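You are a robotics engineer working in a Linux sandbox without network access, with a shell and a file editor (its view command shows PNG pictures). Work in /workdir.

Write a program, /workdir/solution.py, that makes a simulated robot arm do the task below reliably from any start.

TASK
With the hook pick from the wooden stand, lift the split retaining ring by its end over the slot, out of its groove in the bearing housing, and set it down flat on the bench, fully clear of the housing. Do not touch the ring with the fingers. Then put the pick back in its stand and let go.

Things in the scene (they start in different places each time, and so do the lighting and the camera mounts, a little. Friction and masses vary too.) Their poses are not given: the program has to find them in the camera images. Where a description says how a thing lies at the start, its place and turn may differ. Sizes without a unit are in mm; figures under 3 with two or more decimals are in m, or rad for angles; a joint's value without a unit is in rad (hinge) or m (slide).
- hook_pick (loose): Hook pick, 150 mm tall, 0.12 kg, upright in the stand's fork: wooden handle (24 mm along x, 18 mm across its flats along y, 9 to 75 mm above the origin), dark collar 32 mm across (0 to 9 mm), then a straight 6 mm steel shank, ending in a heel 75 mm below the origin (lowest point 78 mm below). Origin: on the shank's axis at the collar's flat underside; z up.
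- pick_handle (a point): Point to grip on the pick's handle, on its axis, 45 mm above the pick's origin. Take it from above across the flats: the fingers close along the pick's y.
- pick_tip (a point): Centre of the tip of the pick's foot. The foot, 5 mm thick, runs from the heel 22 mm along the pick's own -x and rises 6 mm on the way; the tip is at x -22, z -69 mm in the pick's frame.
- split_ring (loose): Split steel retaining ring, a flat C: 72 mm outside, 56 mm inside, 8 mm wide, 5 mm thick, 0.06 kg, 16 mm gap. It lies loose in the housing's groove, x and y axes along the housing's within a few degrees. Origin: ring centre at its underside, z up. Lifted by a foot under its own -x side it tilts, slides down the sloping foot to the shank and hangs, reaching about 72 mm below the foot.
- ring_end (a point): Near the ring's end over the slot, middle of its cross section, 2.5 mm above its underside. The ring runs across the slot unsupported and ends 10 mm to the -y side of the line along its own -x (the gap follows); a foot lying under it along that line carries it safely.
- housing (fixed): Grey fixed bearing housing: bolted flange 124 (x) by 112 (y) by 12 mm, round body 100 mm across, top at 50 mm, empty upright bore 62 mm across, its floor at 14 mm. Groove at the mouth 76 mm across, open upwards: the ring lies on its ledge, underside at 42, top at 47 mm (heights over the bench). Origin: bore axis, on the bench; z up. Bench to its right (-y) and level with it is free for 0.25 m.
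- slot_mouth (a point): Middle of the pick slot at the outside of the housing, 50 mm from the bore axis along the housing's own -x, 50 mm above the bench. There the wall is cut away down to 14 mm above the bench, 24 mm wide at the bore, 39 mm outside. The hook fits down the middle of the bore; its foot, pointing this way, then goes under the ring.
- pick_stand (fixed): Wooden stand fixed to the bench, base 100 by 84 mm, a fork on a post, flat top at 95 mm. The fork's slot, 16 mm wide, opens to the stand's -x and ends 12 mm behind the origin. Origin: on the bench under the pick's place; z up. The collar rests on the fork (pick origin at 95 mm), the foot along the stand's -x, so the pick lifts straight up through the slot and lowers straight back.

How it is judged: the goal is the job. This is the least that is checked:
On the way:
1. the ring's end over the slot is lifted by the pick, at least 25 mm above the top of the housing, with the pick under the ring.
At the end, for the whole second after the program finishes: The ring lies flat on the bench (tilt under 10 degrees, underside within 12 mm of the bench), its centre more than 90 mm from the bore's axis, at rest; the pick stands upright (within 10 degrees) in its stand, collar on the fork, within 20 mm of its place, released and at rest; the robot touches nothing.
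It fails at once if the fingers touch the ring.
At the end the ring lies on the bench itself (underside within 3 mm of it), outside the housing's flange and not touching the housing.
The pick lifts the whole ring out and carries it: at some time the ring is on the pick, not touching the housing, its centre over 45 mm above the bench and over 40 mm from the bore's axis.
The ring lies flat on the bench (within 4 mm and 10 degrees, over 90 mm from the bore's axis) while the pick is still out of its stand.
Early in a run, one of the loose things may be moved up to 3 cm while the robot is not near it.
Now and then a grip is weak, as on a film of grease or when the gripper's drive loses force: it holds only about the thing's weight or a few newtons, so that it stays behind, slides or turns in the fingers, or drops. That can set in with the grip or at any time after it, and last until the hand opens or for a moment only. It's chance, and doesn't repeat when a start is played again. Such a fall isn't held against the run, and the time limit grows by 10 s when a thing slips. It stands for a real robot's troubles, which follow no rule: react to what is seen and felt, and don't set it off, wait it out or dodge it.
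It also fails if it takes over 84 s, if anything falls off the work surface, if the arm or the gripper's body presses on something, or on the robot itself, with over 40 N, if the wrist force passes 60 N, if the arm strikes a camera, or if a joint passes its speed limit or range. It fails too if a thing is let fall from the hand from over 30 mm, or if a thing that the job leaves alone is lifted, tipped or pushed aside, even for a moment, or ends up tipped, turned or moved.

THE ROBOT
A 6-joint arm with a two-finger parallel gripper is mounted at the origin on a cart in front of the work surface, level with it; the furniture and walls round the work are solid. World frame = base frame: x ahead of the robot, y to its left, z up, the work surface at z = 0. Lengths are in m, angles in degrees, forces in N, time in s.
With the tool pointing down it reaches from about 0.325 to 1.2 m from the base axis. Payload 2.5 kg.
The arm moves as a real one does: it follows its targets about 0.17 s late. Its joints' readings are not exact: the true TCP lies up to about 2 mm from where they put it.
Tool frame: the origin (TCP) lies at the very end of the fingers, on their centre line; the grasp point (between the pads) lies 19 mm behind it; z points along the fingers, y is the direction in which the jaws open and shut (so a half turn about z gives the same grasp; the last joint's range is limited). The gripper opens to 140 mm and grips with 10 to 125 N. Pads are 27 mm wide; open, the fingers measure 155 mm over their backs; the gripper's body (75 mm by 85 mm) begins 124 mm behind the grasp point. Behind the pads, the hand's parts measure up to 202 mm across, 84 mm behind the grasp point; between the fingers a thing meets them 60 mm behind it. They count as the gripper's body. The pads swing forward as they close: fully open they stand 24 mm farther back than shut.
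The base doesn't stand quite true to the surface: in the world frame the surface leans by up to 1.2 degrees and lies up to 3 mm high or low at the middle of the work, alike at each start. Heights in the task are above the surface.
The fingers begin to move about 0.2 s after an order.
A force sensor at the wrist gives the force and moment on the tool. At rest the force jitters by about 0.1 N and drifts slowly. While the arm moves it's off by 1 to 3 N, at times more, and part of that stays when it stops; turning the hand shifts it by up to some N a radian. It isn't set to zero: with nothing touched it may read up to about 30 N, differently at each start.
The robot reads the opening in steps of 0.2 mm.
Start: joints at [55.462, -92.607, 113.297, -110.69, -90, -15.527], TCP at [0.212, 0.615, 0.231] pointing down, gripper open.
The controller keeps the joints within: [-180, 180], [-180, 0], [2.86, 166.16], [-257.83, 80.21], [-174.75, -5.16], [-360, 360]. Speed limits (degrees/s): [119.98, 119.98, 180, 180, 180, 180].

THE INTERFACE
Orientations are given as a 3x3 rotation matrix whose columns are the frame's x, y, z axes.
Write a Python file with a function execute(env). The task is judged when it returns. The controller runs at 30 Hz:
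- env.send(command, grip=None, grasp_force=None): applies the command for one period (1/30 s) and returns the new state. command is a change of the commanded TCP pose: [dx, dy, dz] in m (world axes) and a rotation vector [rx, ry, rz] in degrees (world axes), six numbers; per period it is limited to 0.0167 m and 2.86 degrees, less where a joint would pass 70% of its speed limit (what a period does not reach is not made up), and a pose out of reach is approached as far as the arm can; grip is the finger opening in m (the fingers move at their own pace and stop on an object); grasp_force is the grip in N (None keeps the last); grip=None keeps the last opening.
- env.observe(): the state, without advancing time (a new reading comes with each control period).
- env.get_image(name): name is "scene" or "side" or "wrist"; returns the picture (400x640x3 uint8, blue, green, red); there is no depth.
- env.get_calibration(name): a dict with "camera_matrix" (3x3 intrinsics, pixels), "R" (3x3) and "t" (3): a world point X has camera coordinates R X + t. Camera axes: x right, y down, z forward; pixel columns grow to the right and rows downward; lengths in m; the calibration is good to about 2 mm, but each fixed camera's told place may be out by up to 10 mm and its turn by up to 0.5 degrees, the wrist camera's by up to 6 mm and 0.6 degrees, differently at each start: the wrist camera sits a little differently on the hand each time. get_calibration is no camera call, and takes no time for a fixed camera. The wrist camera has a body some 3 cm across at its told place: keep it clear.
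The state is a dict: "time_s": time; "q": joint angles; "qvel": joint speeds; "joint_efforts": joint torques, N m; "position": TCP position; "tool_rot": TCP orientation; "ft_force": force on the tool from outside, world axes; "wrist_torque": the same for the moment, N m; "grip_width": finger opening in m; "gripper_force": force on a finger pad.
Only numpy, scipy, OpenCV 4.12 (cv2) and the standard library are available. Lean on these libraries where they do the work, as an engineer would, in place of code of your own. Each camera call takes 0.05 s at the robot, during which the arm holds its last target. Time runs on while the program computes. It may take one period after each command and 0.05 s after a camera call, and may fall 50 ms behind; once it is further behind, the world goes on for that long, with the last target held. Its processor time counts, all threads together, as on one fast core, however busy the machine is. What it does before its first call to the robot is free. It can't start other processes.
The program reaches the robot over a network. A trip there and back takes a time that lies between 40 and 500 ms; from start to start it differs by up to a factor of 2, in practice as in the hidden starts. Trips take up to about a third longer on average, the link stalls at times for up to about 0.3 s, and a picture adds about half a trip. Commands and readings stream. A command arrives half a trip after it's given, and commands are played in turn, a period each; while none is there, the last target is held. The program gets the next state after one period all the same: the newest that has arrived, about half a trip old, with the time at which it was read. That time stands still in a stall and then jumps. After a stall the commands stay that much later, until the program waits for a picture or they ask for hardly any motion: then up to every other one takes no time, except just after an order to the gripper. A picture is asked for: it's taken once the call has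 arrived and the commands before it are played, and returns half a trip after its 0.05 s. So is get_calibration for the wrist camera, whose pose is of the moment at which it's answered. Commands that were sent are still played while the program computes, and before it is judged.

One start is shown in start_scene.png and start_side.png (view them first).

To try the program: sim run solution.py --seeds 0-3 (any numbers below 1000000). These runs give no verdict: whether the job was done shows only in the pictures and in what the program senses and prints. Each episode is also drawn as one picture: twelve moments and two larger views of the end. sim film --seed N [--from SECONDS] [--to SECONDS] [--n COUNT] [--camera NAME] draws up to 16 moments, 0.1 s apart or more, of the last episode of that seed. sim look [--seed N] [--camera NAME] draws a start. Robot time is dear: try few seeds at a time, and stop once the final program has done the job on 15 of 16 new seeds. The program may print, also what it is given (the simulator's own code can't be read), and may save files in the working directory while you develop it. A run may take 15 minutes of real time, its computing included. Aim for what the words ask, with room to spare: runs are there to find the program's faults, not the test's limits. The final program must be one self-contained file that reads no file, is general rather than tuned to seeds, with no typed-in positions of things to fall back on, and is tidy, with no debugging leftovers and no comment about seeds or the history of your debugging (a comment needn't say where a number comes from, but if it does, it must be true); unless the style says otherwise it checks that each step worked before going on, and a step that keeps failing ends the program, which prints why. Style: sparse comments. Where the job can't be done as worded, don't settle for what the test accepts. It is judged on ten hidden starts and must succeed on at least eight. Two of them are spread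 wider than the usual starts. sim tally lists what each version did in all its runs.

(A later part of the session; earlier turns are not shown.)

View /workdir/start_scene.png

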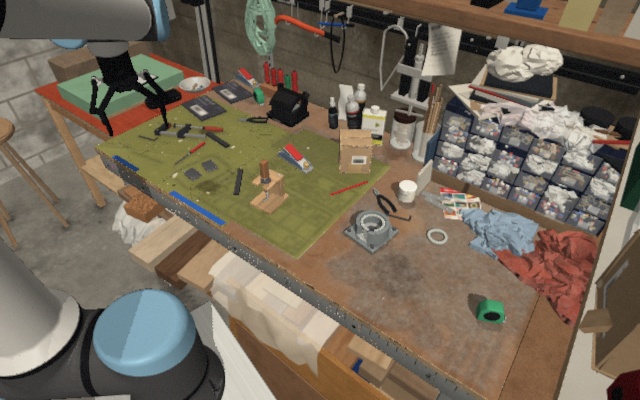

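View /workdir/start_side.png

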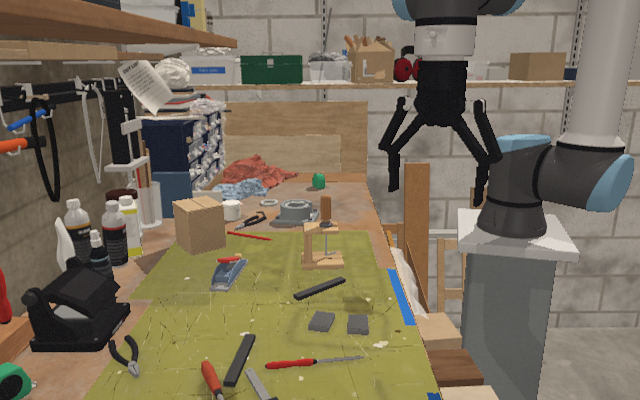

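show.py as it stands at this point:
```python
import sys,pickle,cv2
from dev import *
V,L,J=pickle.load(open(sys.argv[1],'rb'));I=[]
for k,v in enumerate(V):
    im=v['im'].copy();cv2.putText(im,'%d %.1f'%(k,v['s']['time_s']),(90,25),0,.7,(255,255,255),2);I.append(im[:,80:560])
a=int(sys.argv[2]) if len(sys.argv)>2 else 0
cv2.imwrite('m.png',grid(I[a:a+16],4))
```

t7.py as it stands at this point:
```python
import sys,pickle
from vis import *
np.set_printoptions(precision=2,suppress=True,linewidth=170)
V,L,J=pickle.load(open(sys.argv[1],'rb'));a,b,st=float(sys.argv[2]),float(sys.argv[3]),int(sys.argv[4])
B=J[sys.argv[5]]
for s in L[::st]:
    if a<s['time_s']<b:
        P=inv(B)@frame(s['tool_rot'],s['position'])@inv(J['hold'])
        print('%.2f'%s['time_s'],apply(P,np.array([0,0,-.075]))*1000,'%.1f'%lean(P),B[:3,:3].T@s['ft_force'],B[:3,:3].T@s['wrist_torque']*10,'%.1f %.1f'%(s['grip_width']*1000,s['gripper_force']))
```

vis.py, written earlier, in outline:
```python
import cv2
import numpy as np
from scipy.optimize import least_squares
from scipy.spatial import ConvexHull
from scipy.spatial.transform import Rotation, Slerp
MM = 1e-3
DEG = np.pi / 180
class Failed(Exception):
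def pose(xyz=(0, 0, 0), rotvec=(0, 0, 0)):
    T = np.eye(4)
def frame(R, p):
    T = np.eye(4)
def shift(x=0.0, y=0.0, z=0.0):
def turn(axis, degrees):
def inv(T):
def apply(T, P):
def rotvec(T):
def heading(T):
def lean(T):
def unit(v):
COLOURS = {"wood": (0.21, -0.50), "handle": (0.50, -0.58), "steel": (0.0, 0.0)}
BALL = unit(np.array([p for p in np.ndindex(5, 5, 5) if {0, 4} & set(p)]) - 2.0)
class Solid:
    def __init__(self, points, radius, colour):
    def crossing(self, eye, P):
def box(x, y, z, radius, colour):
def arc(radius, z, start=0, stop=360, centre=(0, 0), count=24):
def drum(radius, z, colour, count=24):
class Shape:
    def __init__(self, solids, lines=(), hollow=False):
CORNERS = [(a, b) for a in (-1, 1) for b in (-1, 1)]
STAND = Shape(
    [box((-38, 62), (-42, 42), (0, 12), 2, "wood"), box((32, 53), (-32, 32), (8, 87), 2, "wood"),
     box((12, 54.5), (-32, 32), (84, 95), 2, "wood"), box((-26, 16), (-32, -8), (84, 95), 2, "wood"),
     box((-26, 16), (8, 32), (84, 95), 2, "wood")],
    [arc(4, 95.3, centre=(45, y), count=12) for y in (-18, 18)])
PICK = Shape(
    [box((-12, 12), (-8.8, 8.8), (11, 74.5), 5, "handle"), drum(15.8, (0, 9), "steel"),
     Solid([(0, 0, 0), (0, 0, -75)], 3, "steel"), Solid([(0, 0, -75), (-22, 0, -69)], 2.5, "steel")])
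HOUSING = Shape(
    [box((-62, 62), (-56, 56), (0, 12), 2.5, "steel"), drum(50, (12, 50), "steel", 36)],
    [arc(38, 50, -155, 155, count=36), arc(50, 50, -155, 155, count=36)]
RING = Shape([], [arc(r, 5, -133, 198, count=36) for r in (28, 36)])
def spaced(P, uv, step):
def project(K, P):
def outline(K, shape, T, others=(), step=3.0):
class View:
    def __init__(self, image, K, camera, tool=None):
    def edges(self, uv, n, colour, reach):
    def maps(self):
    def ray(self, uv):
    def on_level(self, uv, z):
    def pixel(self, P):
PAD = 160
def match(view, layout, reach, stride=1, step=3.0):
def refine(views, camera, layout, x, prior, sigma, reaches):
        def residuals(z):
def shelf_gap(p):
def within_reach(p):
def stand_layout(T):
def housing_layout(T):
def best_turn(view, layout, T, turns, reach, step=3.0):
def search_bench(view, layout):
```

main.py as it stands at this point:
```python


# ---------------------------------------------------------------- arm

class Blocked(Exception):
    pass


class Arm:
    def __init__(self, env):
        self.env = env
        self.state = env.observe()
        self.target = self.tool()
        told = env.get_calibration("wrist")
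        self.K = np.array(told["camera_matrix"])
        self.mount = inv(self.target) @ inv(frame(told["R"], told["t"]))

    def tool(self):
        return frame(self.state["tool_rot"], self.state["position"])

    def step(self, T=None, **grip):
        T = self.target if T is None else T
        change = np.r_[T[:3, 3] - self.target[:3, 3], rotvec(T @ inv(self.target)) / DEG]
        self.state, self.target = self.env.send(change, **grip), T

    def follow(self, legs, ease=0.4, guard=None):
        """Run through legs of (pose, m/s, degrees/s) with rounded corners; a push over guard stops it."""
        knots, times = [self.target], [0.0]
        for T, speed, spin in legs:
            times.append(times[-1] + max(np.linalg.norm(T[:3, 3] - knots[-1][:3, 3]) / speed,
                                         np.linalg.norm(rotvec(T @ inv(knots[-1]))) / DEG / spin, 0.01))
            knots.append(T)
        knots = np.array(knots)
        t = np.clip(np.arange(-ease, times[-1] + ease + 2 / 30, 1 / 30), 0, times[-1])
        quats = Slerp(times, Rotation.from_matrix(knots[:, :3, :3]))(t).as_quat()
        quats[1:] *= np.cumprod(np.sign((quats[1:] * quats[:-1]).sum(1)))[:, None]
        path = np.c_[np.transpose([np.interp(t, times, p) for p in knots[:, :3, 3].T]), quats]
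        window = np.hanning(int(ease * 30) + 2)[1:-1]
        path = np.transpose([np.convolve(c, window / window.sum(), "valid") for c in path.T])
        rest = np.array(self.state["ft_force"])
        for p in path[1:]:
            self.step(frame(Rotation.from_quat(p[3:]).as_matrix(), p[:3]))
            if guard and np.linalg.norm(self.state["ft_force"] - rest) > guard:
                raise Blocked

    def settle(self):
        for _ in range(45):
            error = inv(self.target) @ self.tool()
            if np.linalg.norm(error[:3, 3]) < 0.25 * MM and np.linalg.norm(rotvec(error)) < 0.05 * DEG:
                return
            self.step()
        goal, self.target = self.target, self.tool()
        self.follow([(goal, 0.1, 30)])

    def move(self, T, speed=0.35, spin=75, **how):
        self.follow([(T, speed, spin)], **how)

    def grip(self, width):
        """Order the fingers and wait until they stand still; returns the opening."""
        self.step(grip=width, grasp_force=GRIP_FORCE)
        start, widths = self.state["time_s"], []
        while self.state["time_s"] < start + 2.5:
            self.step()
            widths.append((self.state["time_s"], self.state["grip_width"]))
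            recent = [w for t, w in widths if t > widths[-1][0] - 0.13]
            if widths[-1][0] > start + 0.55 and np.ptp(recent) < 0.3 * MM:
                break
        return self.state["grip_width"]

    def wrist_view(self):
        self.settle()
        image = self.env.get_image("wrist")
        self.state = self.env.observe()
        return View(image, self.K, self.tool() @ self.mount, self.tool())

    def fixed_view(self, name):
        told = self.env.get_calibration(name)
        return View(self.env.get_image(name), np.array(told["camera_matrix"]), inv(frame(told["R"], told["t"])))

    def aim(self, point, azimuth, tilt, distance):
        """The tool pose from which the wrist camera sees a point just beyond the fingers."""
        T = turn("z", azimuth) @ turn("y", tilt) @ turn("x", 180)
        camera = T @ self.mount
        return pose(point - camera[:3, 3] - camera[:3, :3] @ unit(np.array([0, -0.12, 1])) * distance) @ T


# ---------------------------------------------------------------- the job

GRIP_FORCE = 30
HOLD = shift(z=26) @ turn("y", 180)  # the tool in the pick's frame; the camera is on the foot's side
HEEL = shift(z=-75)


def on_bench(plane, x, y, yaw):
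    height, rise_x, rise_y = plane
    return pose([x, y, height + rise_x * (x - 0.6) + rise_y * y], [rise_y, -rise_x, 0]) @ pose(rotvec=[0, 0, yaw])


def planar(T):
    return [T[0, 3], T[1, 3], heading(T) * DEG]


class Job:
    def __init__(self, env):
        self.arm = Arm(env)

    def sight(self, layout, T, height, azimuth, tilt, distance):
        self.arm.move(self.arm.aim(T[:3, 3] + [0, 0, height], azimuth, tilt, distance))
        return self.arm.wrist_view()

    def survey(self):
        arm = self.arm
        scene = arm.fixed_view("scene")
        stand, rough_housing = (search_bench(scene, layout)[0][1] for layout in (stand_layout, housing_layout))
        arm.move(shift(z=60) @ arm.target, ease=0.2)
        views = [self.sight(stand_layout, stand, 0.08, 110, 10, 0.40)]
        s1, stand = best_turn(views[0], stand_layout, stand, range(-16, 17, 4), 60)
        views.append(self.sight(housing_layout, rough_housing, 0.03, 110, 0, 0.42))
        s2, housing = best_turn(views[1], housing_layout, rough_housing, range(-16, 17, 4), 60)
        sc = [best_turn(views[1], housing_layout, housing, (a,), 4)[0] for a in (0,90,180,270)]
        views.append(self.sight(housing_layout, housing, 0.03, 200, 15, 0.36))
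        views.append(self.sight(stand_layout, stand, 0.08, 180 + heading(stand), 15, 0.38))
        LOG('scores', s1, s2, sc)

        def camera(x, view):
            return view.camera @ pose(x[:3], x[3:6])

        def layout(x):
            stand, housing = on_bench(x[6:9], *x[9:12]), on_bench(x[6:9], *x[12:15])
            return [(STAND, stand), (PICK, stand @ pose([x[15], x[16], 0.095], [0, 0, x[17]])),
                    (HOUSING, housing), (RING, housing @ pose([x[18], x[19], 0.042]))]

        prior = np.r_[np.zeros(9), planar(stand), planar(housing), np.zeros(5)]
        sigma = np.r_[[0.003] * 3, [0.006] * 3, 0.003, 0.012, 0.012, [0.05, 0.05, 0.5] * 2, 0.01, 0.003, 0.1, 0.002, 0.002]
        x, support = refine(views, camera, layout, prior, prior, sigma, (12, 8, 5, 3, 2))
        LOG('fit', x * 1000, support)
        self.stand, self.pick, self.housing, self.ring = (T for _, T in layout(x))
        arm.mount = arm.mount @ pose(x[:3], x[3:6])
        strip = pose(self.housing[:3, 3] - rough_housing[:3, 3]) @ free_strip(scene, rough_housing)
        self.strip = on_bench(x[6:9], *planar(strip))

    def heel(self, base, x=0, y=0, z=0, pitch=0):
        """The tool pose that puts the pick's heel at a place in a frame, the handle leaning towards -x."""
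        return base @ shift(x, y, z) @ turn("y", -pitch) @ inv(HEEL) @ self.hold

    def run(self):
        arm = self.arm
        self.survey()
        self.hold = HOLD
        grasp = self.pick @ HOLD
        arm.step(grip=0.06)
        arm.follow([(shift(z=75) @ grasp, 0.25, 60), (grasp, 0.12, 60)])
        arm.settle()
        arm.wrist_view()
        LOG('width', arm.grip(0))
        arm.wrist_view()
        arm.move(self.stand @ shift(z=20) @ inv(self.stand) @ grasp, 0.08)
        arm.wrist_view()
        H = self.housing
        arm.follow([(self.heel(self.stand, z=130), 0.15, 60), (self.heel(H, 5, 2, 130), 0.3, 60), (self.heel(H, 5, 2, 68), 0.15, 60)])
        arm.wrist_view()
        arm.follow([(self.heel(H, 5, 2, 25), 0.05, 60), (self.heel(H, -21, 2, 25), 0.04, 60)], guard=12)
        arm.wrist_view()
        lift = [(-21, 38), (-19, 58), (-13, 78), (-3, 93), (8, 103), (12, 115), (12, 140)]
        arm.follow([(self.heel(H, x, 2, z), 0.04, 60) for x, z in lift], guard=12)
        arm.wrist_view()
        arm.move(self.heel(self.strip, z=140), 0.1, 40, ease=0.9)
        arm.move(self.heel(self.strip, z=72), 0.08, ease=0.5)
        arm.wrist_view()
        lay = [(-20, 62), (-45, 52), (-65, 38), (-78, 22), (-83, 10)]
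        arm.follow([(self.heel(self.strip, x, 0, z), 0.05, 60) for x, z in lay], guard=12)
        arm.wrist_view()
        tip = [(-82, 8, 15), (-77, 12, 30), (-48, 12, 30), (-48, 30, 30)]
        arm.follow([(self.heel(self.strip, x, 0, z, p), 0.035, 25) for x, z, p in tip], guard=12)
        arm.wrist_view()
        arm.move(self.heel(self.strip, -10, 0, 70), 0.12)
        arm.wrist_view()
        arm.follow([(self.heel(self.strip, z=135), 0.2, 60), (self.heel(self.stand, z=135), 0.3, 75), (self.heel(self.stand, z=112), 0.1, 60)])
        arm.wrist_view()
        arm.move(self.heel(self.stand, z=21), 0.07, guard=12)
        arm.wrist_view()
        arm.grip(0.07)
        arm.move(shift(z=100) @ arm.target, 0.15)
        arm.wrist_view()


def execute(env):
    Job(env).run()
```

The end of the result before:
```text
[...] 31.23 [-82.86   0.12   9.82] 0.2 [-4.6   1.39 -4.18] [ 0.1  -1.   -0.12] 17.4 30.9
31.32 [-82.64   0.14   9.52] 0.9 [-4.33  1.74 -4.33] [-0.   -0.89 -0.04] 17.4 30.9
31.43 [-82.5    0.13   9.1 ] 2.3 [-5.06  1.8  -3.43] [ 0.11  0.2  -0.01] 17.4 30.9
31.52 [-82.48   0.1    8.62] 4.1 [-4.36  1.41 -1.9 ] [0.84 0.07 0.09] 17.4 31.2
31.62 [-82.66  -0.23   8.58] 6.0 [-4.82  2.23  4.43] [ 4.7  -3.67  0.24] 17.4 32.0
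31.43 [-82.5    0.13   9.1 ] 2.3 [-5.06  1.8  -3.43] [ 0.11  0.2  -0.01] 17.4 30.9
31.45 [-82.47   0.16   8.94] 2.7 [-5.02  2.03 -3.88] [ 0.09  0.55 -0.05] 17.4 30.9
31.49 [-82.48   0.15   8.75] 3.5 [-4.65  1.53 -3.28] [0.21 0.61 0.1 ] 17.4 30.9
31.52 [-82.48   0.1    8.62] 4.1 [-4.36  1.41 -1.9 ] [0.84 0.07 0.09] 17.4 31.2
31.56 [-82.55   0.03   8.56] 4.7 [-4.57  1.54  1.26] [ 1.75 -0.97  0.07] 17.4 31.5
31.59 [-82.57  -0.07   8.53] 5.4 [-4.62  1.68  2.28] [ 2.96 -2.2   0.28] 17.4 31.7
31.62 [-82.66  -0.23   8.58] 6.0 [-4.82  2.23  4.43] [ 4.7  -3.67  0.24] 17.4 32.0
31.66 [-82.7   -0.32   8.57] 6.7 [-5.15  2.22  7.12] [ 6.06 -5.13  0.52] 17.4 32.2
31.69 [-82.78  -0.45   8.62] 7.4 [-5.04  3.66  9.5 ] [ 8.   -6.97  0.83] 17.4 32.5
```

```bash
cd /workdir; python3 -c "
import cv2,numpy as np,pickle
V,_,_=pickle.load(open('d/r2.pkl','rb'))
cv2.imwrite('m.png',np.hstack([cv2.resize(V[k]['im'][140:300,220:360],None,fx=4,fy=4,interpolation=cv2.INTER_CUBIC) for k in (10,11,12)]))"; sim film --seed 1 --from 28.2 --to 30.4 --n 16 --camera wrist
```

View /workdir/m.png

View /workdir/pics/part_1_1.png

```text
picture: /workdir/pics/part_1_1.png
```

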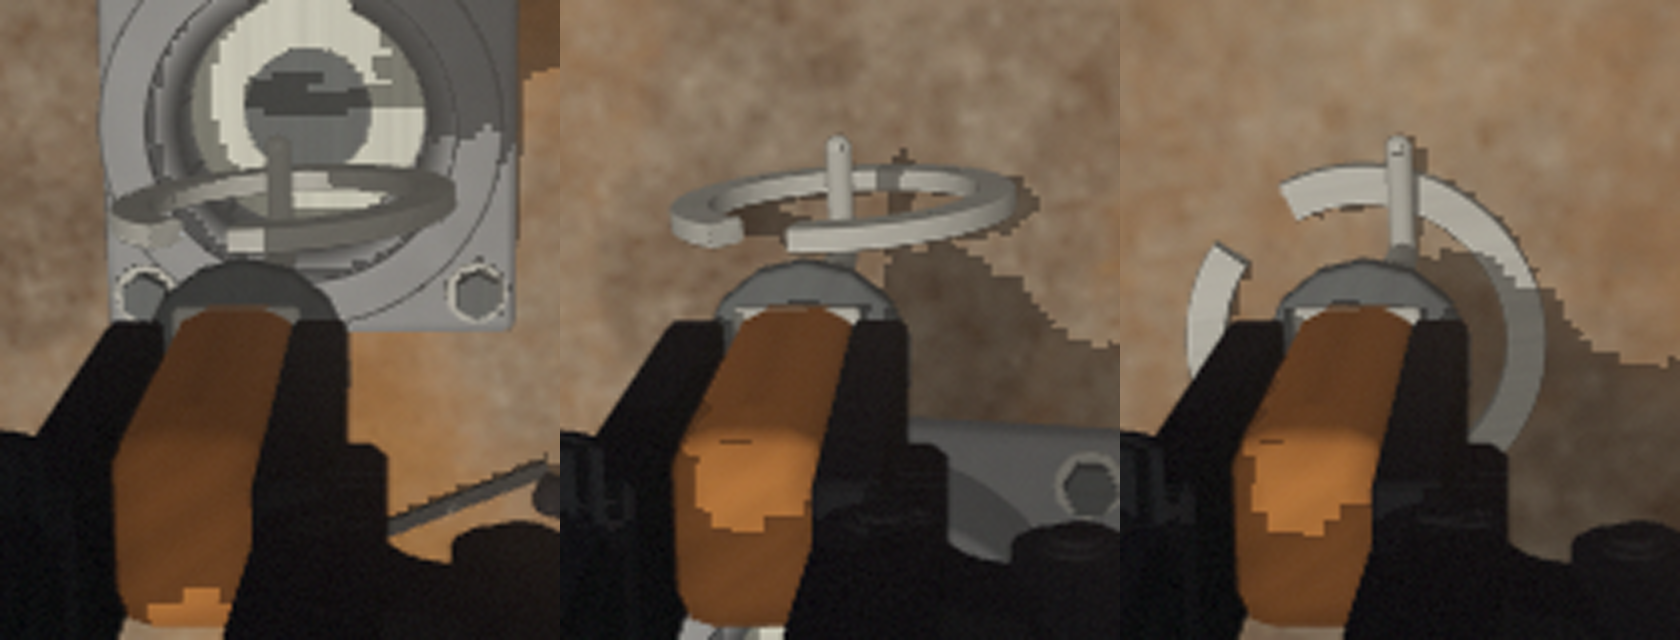

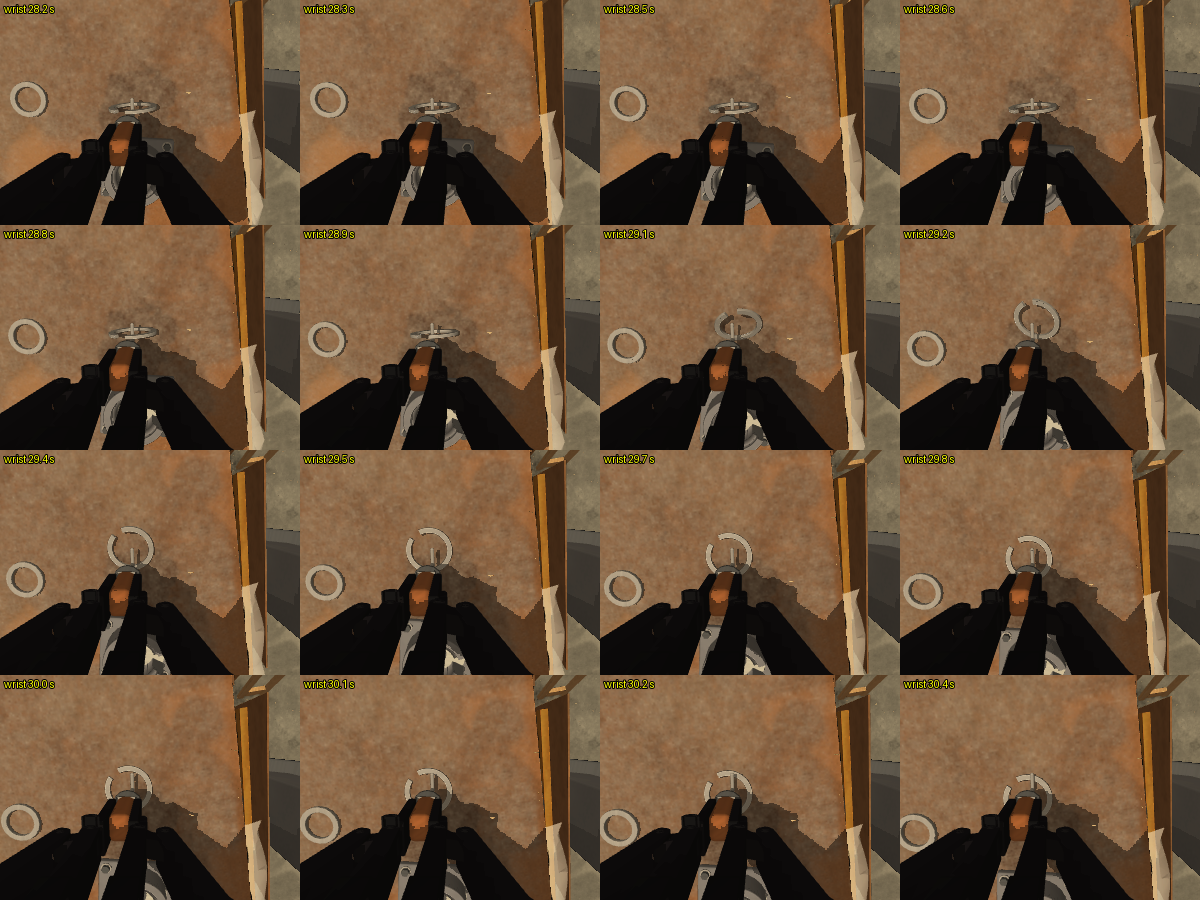

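```bash
cd /workdir; python3 - <<'E'
s=open('main.py').read()
s=s.replace("H = self.housing\n","H = self.housing @ turn('z', -9)\n").replace("H, 5, 2,","H, 5, 0,").replace("H, -21, 2,","H, -21, 0,").replace("H, x, 2, z","H, x, 0, z")
a=s.index("        arm.move(self.heel(self.strip, z=140)");b=s.index("        arm.wrist_view()\n        arm.move(self.heel(self.strip, -10")
s=s[:a]+'''        arm.follow([(self.heel(self.strip, 0, -15, 140), 0.1, 40), (self.heel(self.strip, 0, -15, 68), 0.08, 40)], ease=0.8)
        arm.wrist_view()
        lay = [(-48, 8, 57, 0.085), (-70, 8, 42, 0.06), (-80, 6, 26, 0.05)]
        arm.follow([(self.heel(self.strip, x, y, z), v, 60) for x, y, z, v in lay], guard=12)
        arm.wrist_view()
        tip = [(-80, 14, 15), (-75, 11.5, 30), (-46, 11.5, 30), (-46, 30, 30)]
        arm.follow([(self.heel(self.strip, x, 6, z, p), 0.035, 25) for x, z, p in tip], guard=12)
'''+s[b:]
open('main.py','w').write(s)
E
cat vis.py main.py tail.py > devsol.py; sim run devsol.py --seeds 2-3; python3 show.py $(ls -t d/r*|head -1) 3
```

View /workdir/m.png

```text
seed 2: stopped at 35.01 s: the program stopped with an error, or used up its computing time (35.01 s, 1.24 s of it while the program computed)
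  peaks (forces smoothed over 0.04 s; joint_speed as a share of its limit): {'wrist_N': 11.9, 'joint_speed': 0.44}
  printed:
    Traceback (most recent call last):
      File "/workdir/devsol.py", line 554, in execute
        try: _execute(w)
             ~~~~~~~~^^^
      File "/workdir/devsol.py", line 535, in execute
        Job(env).run()
        ~~~~~~~~~~~~^^
      File "/workdir/devsol.py", line 521, in run
        arm.follow([(self.heel(self.strip, x, 6, z, p), 0.035, 25) for x, z, p in tip], guard=12)
        ~~~~~~~~~~^^^^^^^^^^^^^^^^^^^^^^^^^^^^^^^^^^^^^^^^^^^^^^^^^^^^^^^^^^^^^^^^^^^^^^^^^^^^^^^
      File "/workdir/devsol.py", line 392, in follow
        raise Blocked
    program.Blocked
    10.4 scores 0.5942478179931641 0.5847725868225098 [0.6054308414459229, 0.3529321551322937, 0.5969014167785645, 0.35872751474380493]
    10.8 fit [  -1.33   -5.16   -1.41   -3.28   -5.44   -4.12   -0.17    8.15  -10.53  396.23  414.67 -244.08  586.     68.84 -459.19    1.5     0.46   -1.57   -0.19    0.14] [[1.   0.91 0.52 0.  ]
     [0.   0.   0.82 0.95]
     [0.   0.   0.86 0.87]
     [1.   0.83 0.9  0.91]]
    13.3 width 0.017404
    d/r4.pkl
seed 3: stopped at 31.98 s: the arm or the gripper's body pressed on something with over 40 N (arm wrist2 on shelf_goods_lower_right_c10) (31.98 s, 1.17 s of it while the program computed)
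  peaks (forces smoothed over 0.04 s; joint_speed as a share of its limit): {'wrist_N': 10.93, 'joint_speed': 0.49}
  printed:
    9.8 scores 0.5686864852905273 0.5909895300865173 [0.5886180400848389, 0.3455484211444855, 0.5757032632827759, 0.3432677984237671]
    10.1 fit [ -0.55  -1.06   2.58  -0.35   0.17   1.15   0.75   9.32 -10.68 442.3  320.7   16.06 480.82 -38.56 297.25   1.46   0.48  48.38  -0.24   0.13] [[1.   0.93 0.9  0.74]
     [0.   0.   0.68 0.67]
     [0.44 0.   0.75 0.69]
     [1.   0.87 0.75 0.  ]]
    12.5 width 0.017404
    d/r3.pkl
seed 2 drawn, picture: /workdir/pics/film_6_2.png
seed 3 drawn, picture: /workdir/pics/film_6_3.png
2 run
```

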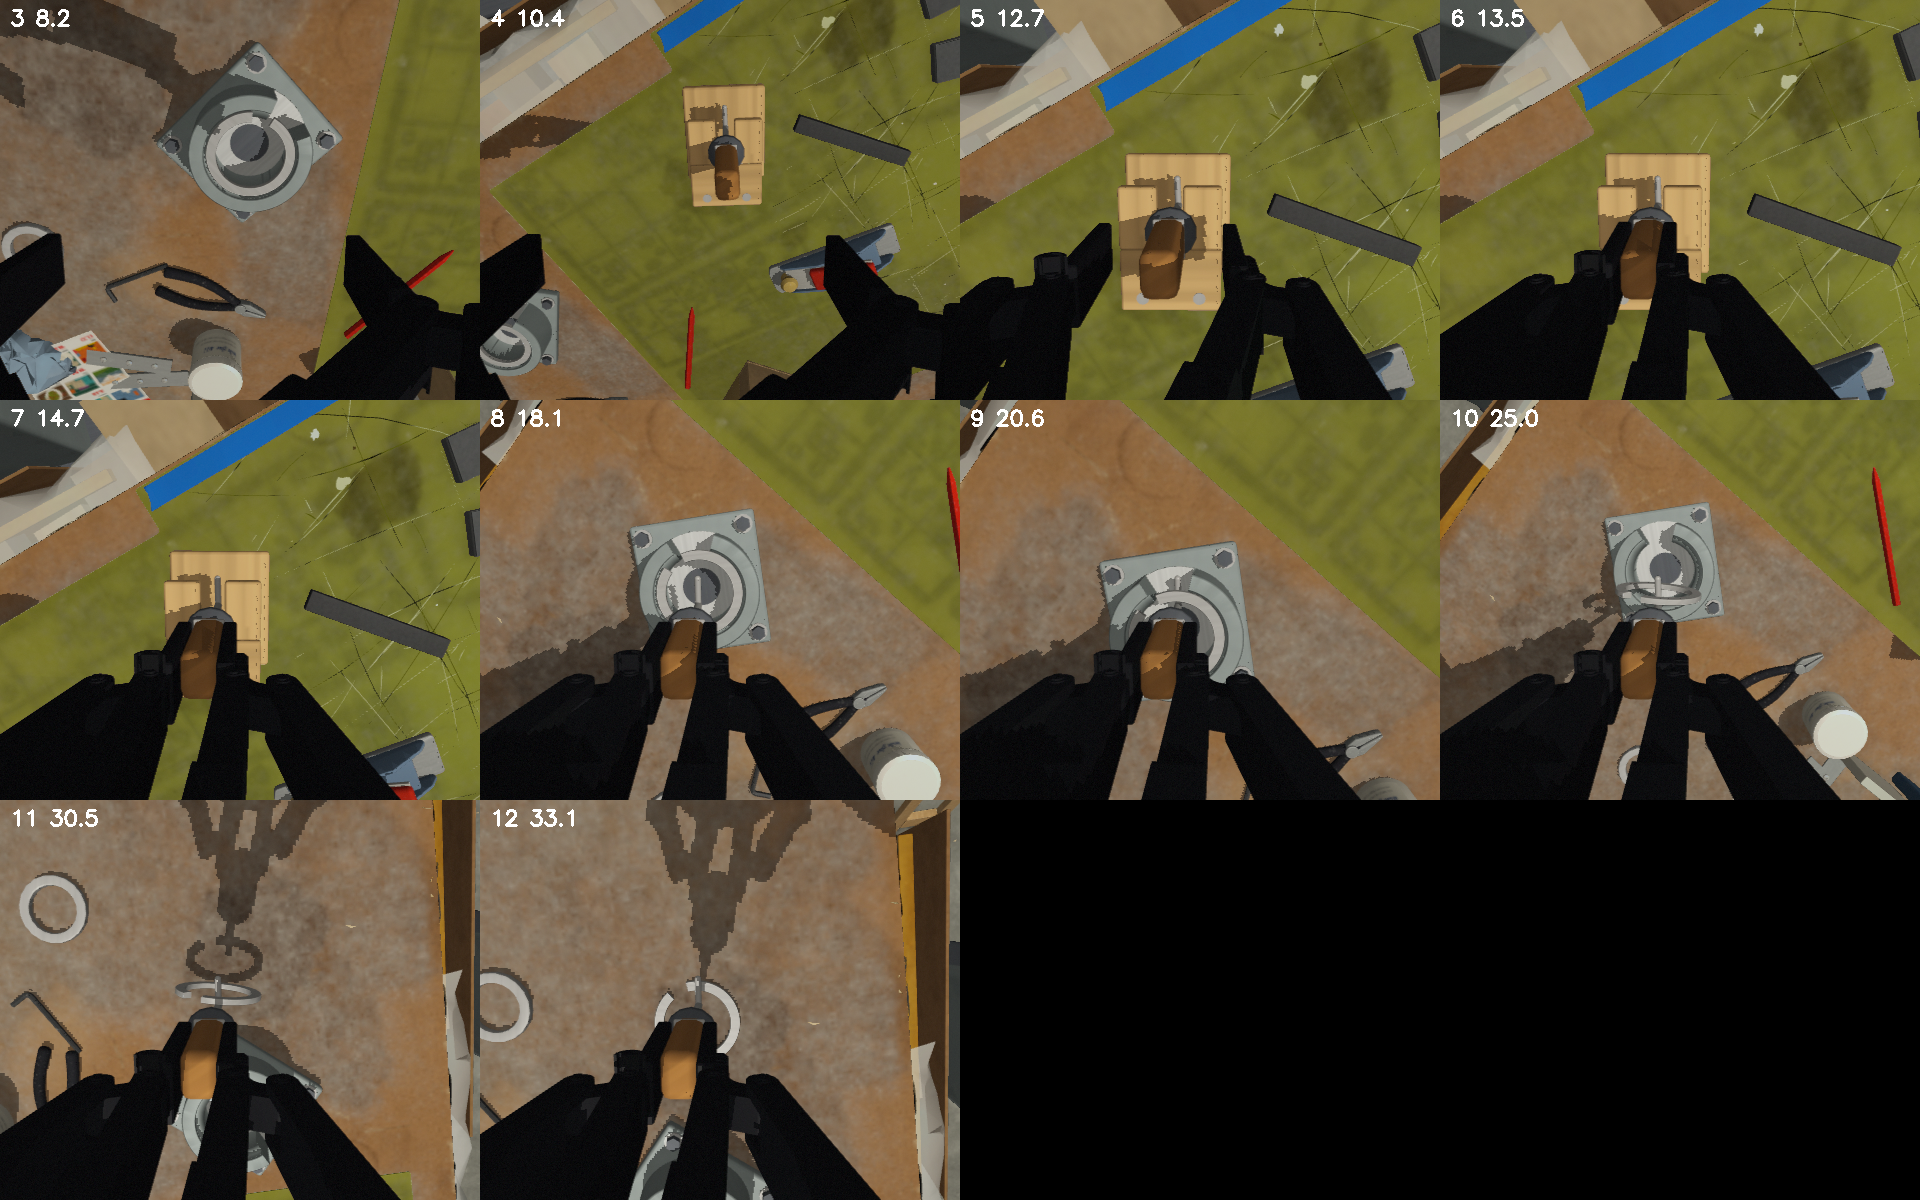

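```bash
cd /workdir; python3 t7.py d/r4.pkl 33.3 36 2 strip; sim film --seed 2 --from 33.2 --to 35 --n 12 --camera wrist;python3 - <<'E'
import pickle
from vis import *
V,L,J=pickle.load(open('d/r3.pkl','rb'));s=L[-1];print(s['position'],s['tool_rot'],s['q'],s['position']-.4*s['tool_rot'][:,2])
E
```

View /workdir/pics/film_6_3.png

```text
33.33 [-79.91   6.08  25.91] 0.0 [ -2.1    1.62 -12.25] [-1.79 -0.43  0.34] 17.4 30.9
33.40 [-79.85   6.13  25.79] 0.1 [ -1.91   1.7  -12.12] [-1.7  -0.77  0.28] 17.4 30.9
33.46 [-79.86   6.12  25.62] 0.3 [ -1.89   1.48 -11.93] [-1.85 -0.86  0.37] 17.4 30.9
33.53 [-79.76   6.1   25.1 ] 0.8 [ -1.69   2.09 -11.81] [-1.75 -0.69  0.38] 17.4 30.8
33.60 [-79.75   6.13  24.38] 1.5 [ -1.84   1.65 -12.05] [-1.88 -0.08  0.35] 17.4 30.8
33.67 [-79.74   6.16  23.5 ] 2.4 [ -1.81   1.87 -11.81] [-1.92  0.44  0.36] 17.4 30.8
33.73 [-79.78   6.12  22.56] 3.4 [ -2.51   1.48 -12.64] [-1.79  1.07  0.39] 17.4 30.8
33.80 [-79.78   6.13  21.56] 4.5 [ -2.03   1.78 -12.1 ] [-1.86  1.73  0.31] 17.4 30.8
33.86 [-79.76   6.17  20.67] 5.4 [ -2.17   2.49 -12.55] [-1.85  2.28  0.4 ] 17.4 30.8
33.92 [-79.76   6.14  19.73] 6.6 [ -2.38   2.12 -12.88] [-1.86  2.92  0.39] 17.4 30.8
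33.99 [-79.76   6.16  18.79] 7.7 [ -2.81   1.72 -12.54] [-1.74  3.39  0.31] 17.4 30.8
34.07 [-79.76   6.16  17.78] 9.0 [ -2.1    1.09 -11.37] [-1.8   4.03  0.4 ] 17.4 30.8
34.12 [-79.78   6.17  17.04] 10.0 [ -1.89   1.51 -11.51] [-1.85  4.56  0.49] 17.4 30.8
34.19 [-79.81   6.17  16.23] 11.2 [ -2.04   1.43 -11.8 ] [-1.79  5.07  0.35] 17.4 30.8
34.26 [-79.78   6.16  15.47] 12.3 [ -2.56   0.52 -12.01] [-1.72  5.57  0.26] 17.4 30.8
34.33 [-79.65   6.16  14.65] 13.7 [ -2.23   1.64 -11.38] [-1.96  6.14  0.32] 17.4 30.8
34.40 [-79.42   6.18  13.96] 15.0 [ -1.97   1.95 -11.68] [-1.86  6.74  0.26] 17.4 30.8
34.47 [-79.04   6.19  13.38] 16.4 [ -2.27   1.57 -12.42] [-1.96  7.46  0.25] 17.4 30.8
34.47 [-79.04   6.19  13.38] 16.4 [ -2.27   1.57 -12.42] [-1.96  7.46  0.25] 17.4 30.8
34.60 [-78.16   6.18  12.45] 19.2 [ -2.76   1.93 -12.26] [-1.76 10.2   0.23] 17.4 30.8
34.67 [-78.01   6.18  12.16] 20.3 [ -3.26   1.46 -12.98] [-1.82 10.93  0.32] 17.4 30.8
34.73 [-77.69   6.12  12.04] 21.0 [ -2.06   1.66 -12.09] [-1.83  9.07  0.27] 17.4 30.8
34.79 [-77.24   6.11  11.95] 22.0 [-3.03  1.17 -9.85] [-1.44  8.98  0.51] 17.4 31.0
34.86 [-76.91   5.93  11.85] 23.3 [-3.73  1.89 -6.19] [-0.25  6.04  0.8 ] 17.4 31.5
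34.93 [-76.68   5.7   11.95] 24.8 [-4.27  2.51 -1.56] [0.92 1.74 1.35] 17.4 32.0
picture: /workdir/pics/part_2_2.png
[ 0.54341967 -0.25251163  0.10905331] [[ 0.29134175 -0.9509214  -0.10425202]
 [-0.88965004 -0.30939049  0.3358576 ]
 [-0.35162876 -0.00510153 -0.93612563]] [ -47.33021924  -83.2600534   115.51801208 -103.51706882  -81.31620412
 -336.84171569] [ 0.58512048 -0.38685467  0.48350356]
```

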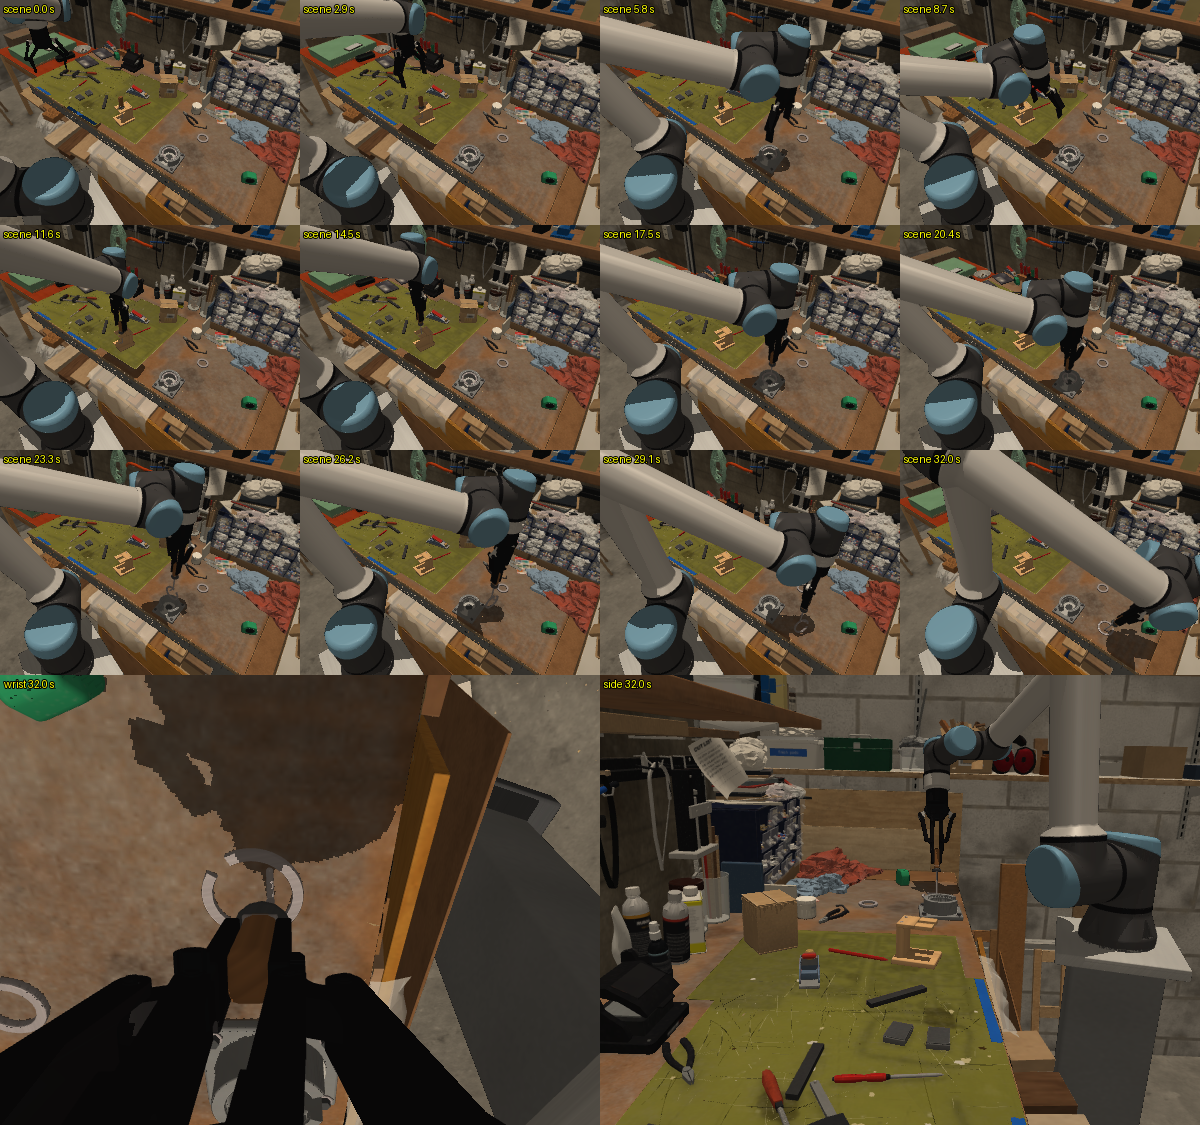

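View /workdir/pics/part_2_2.png

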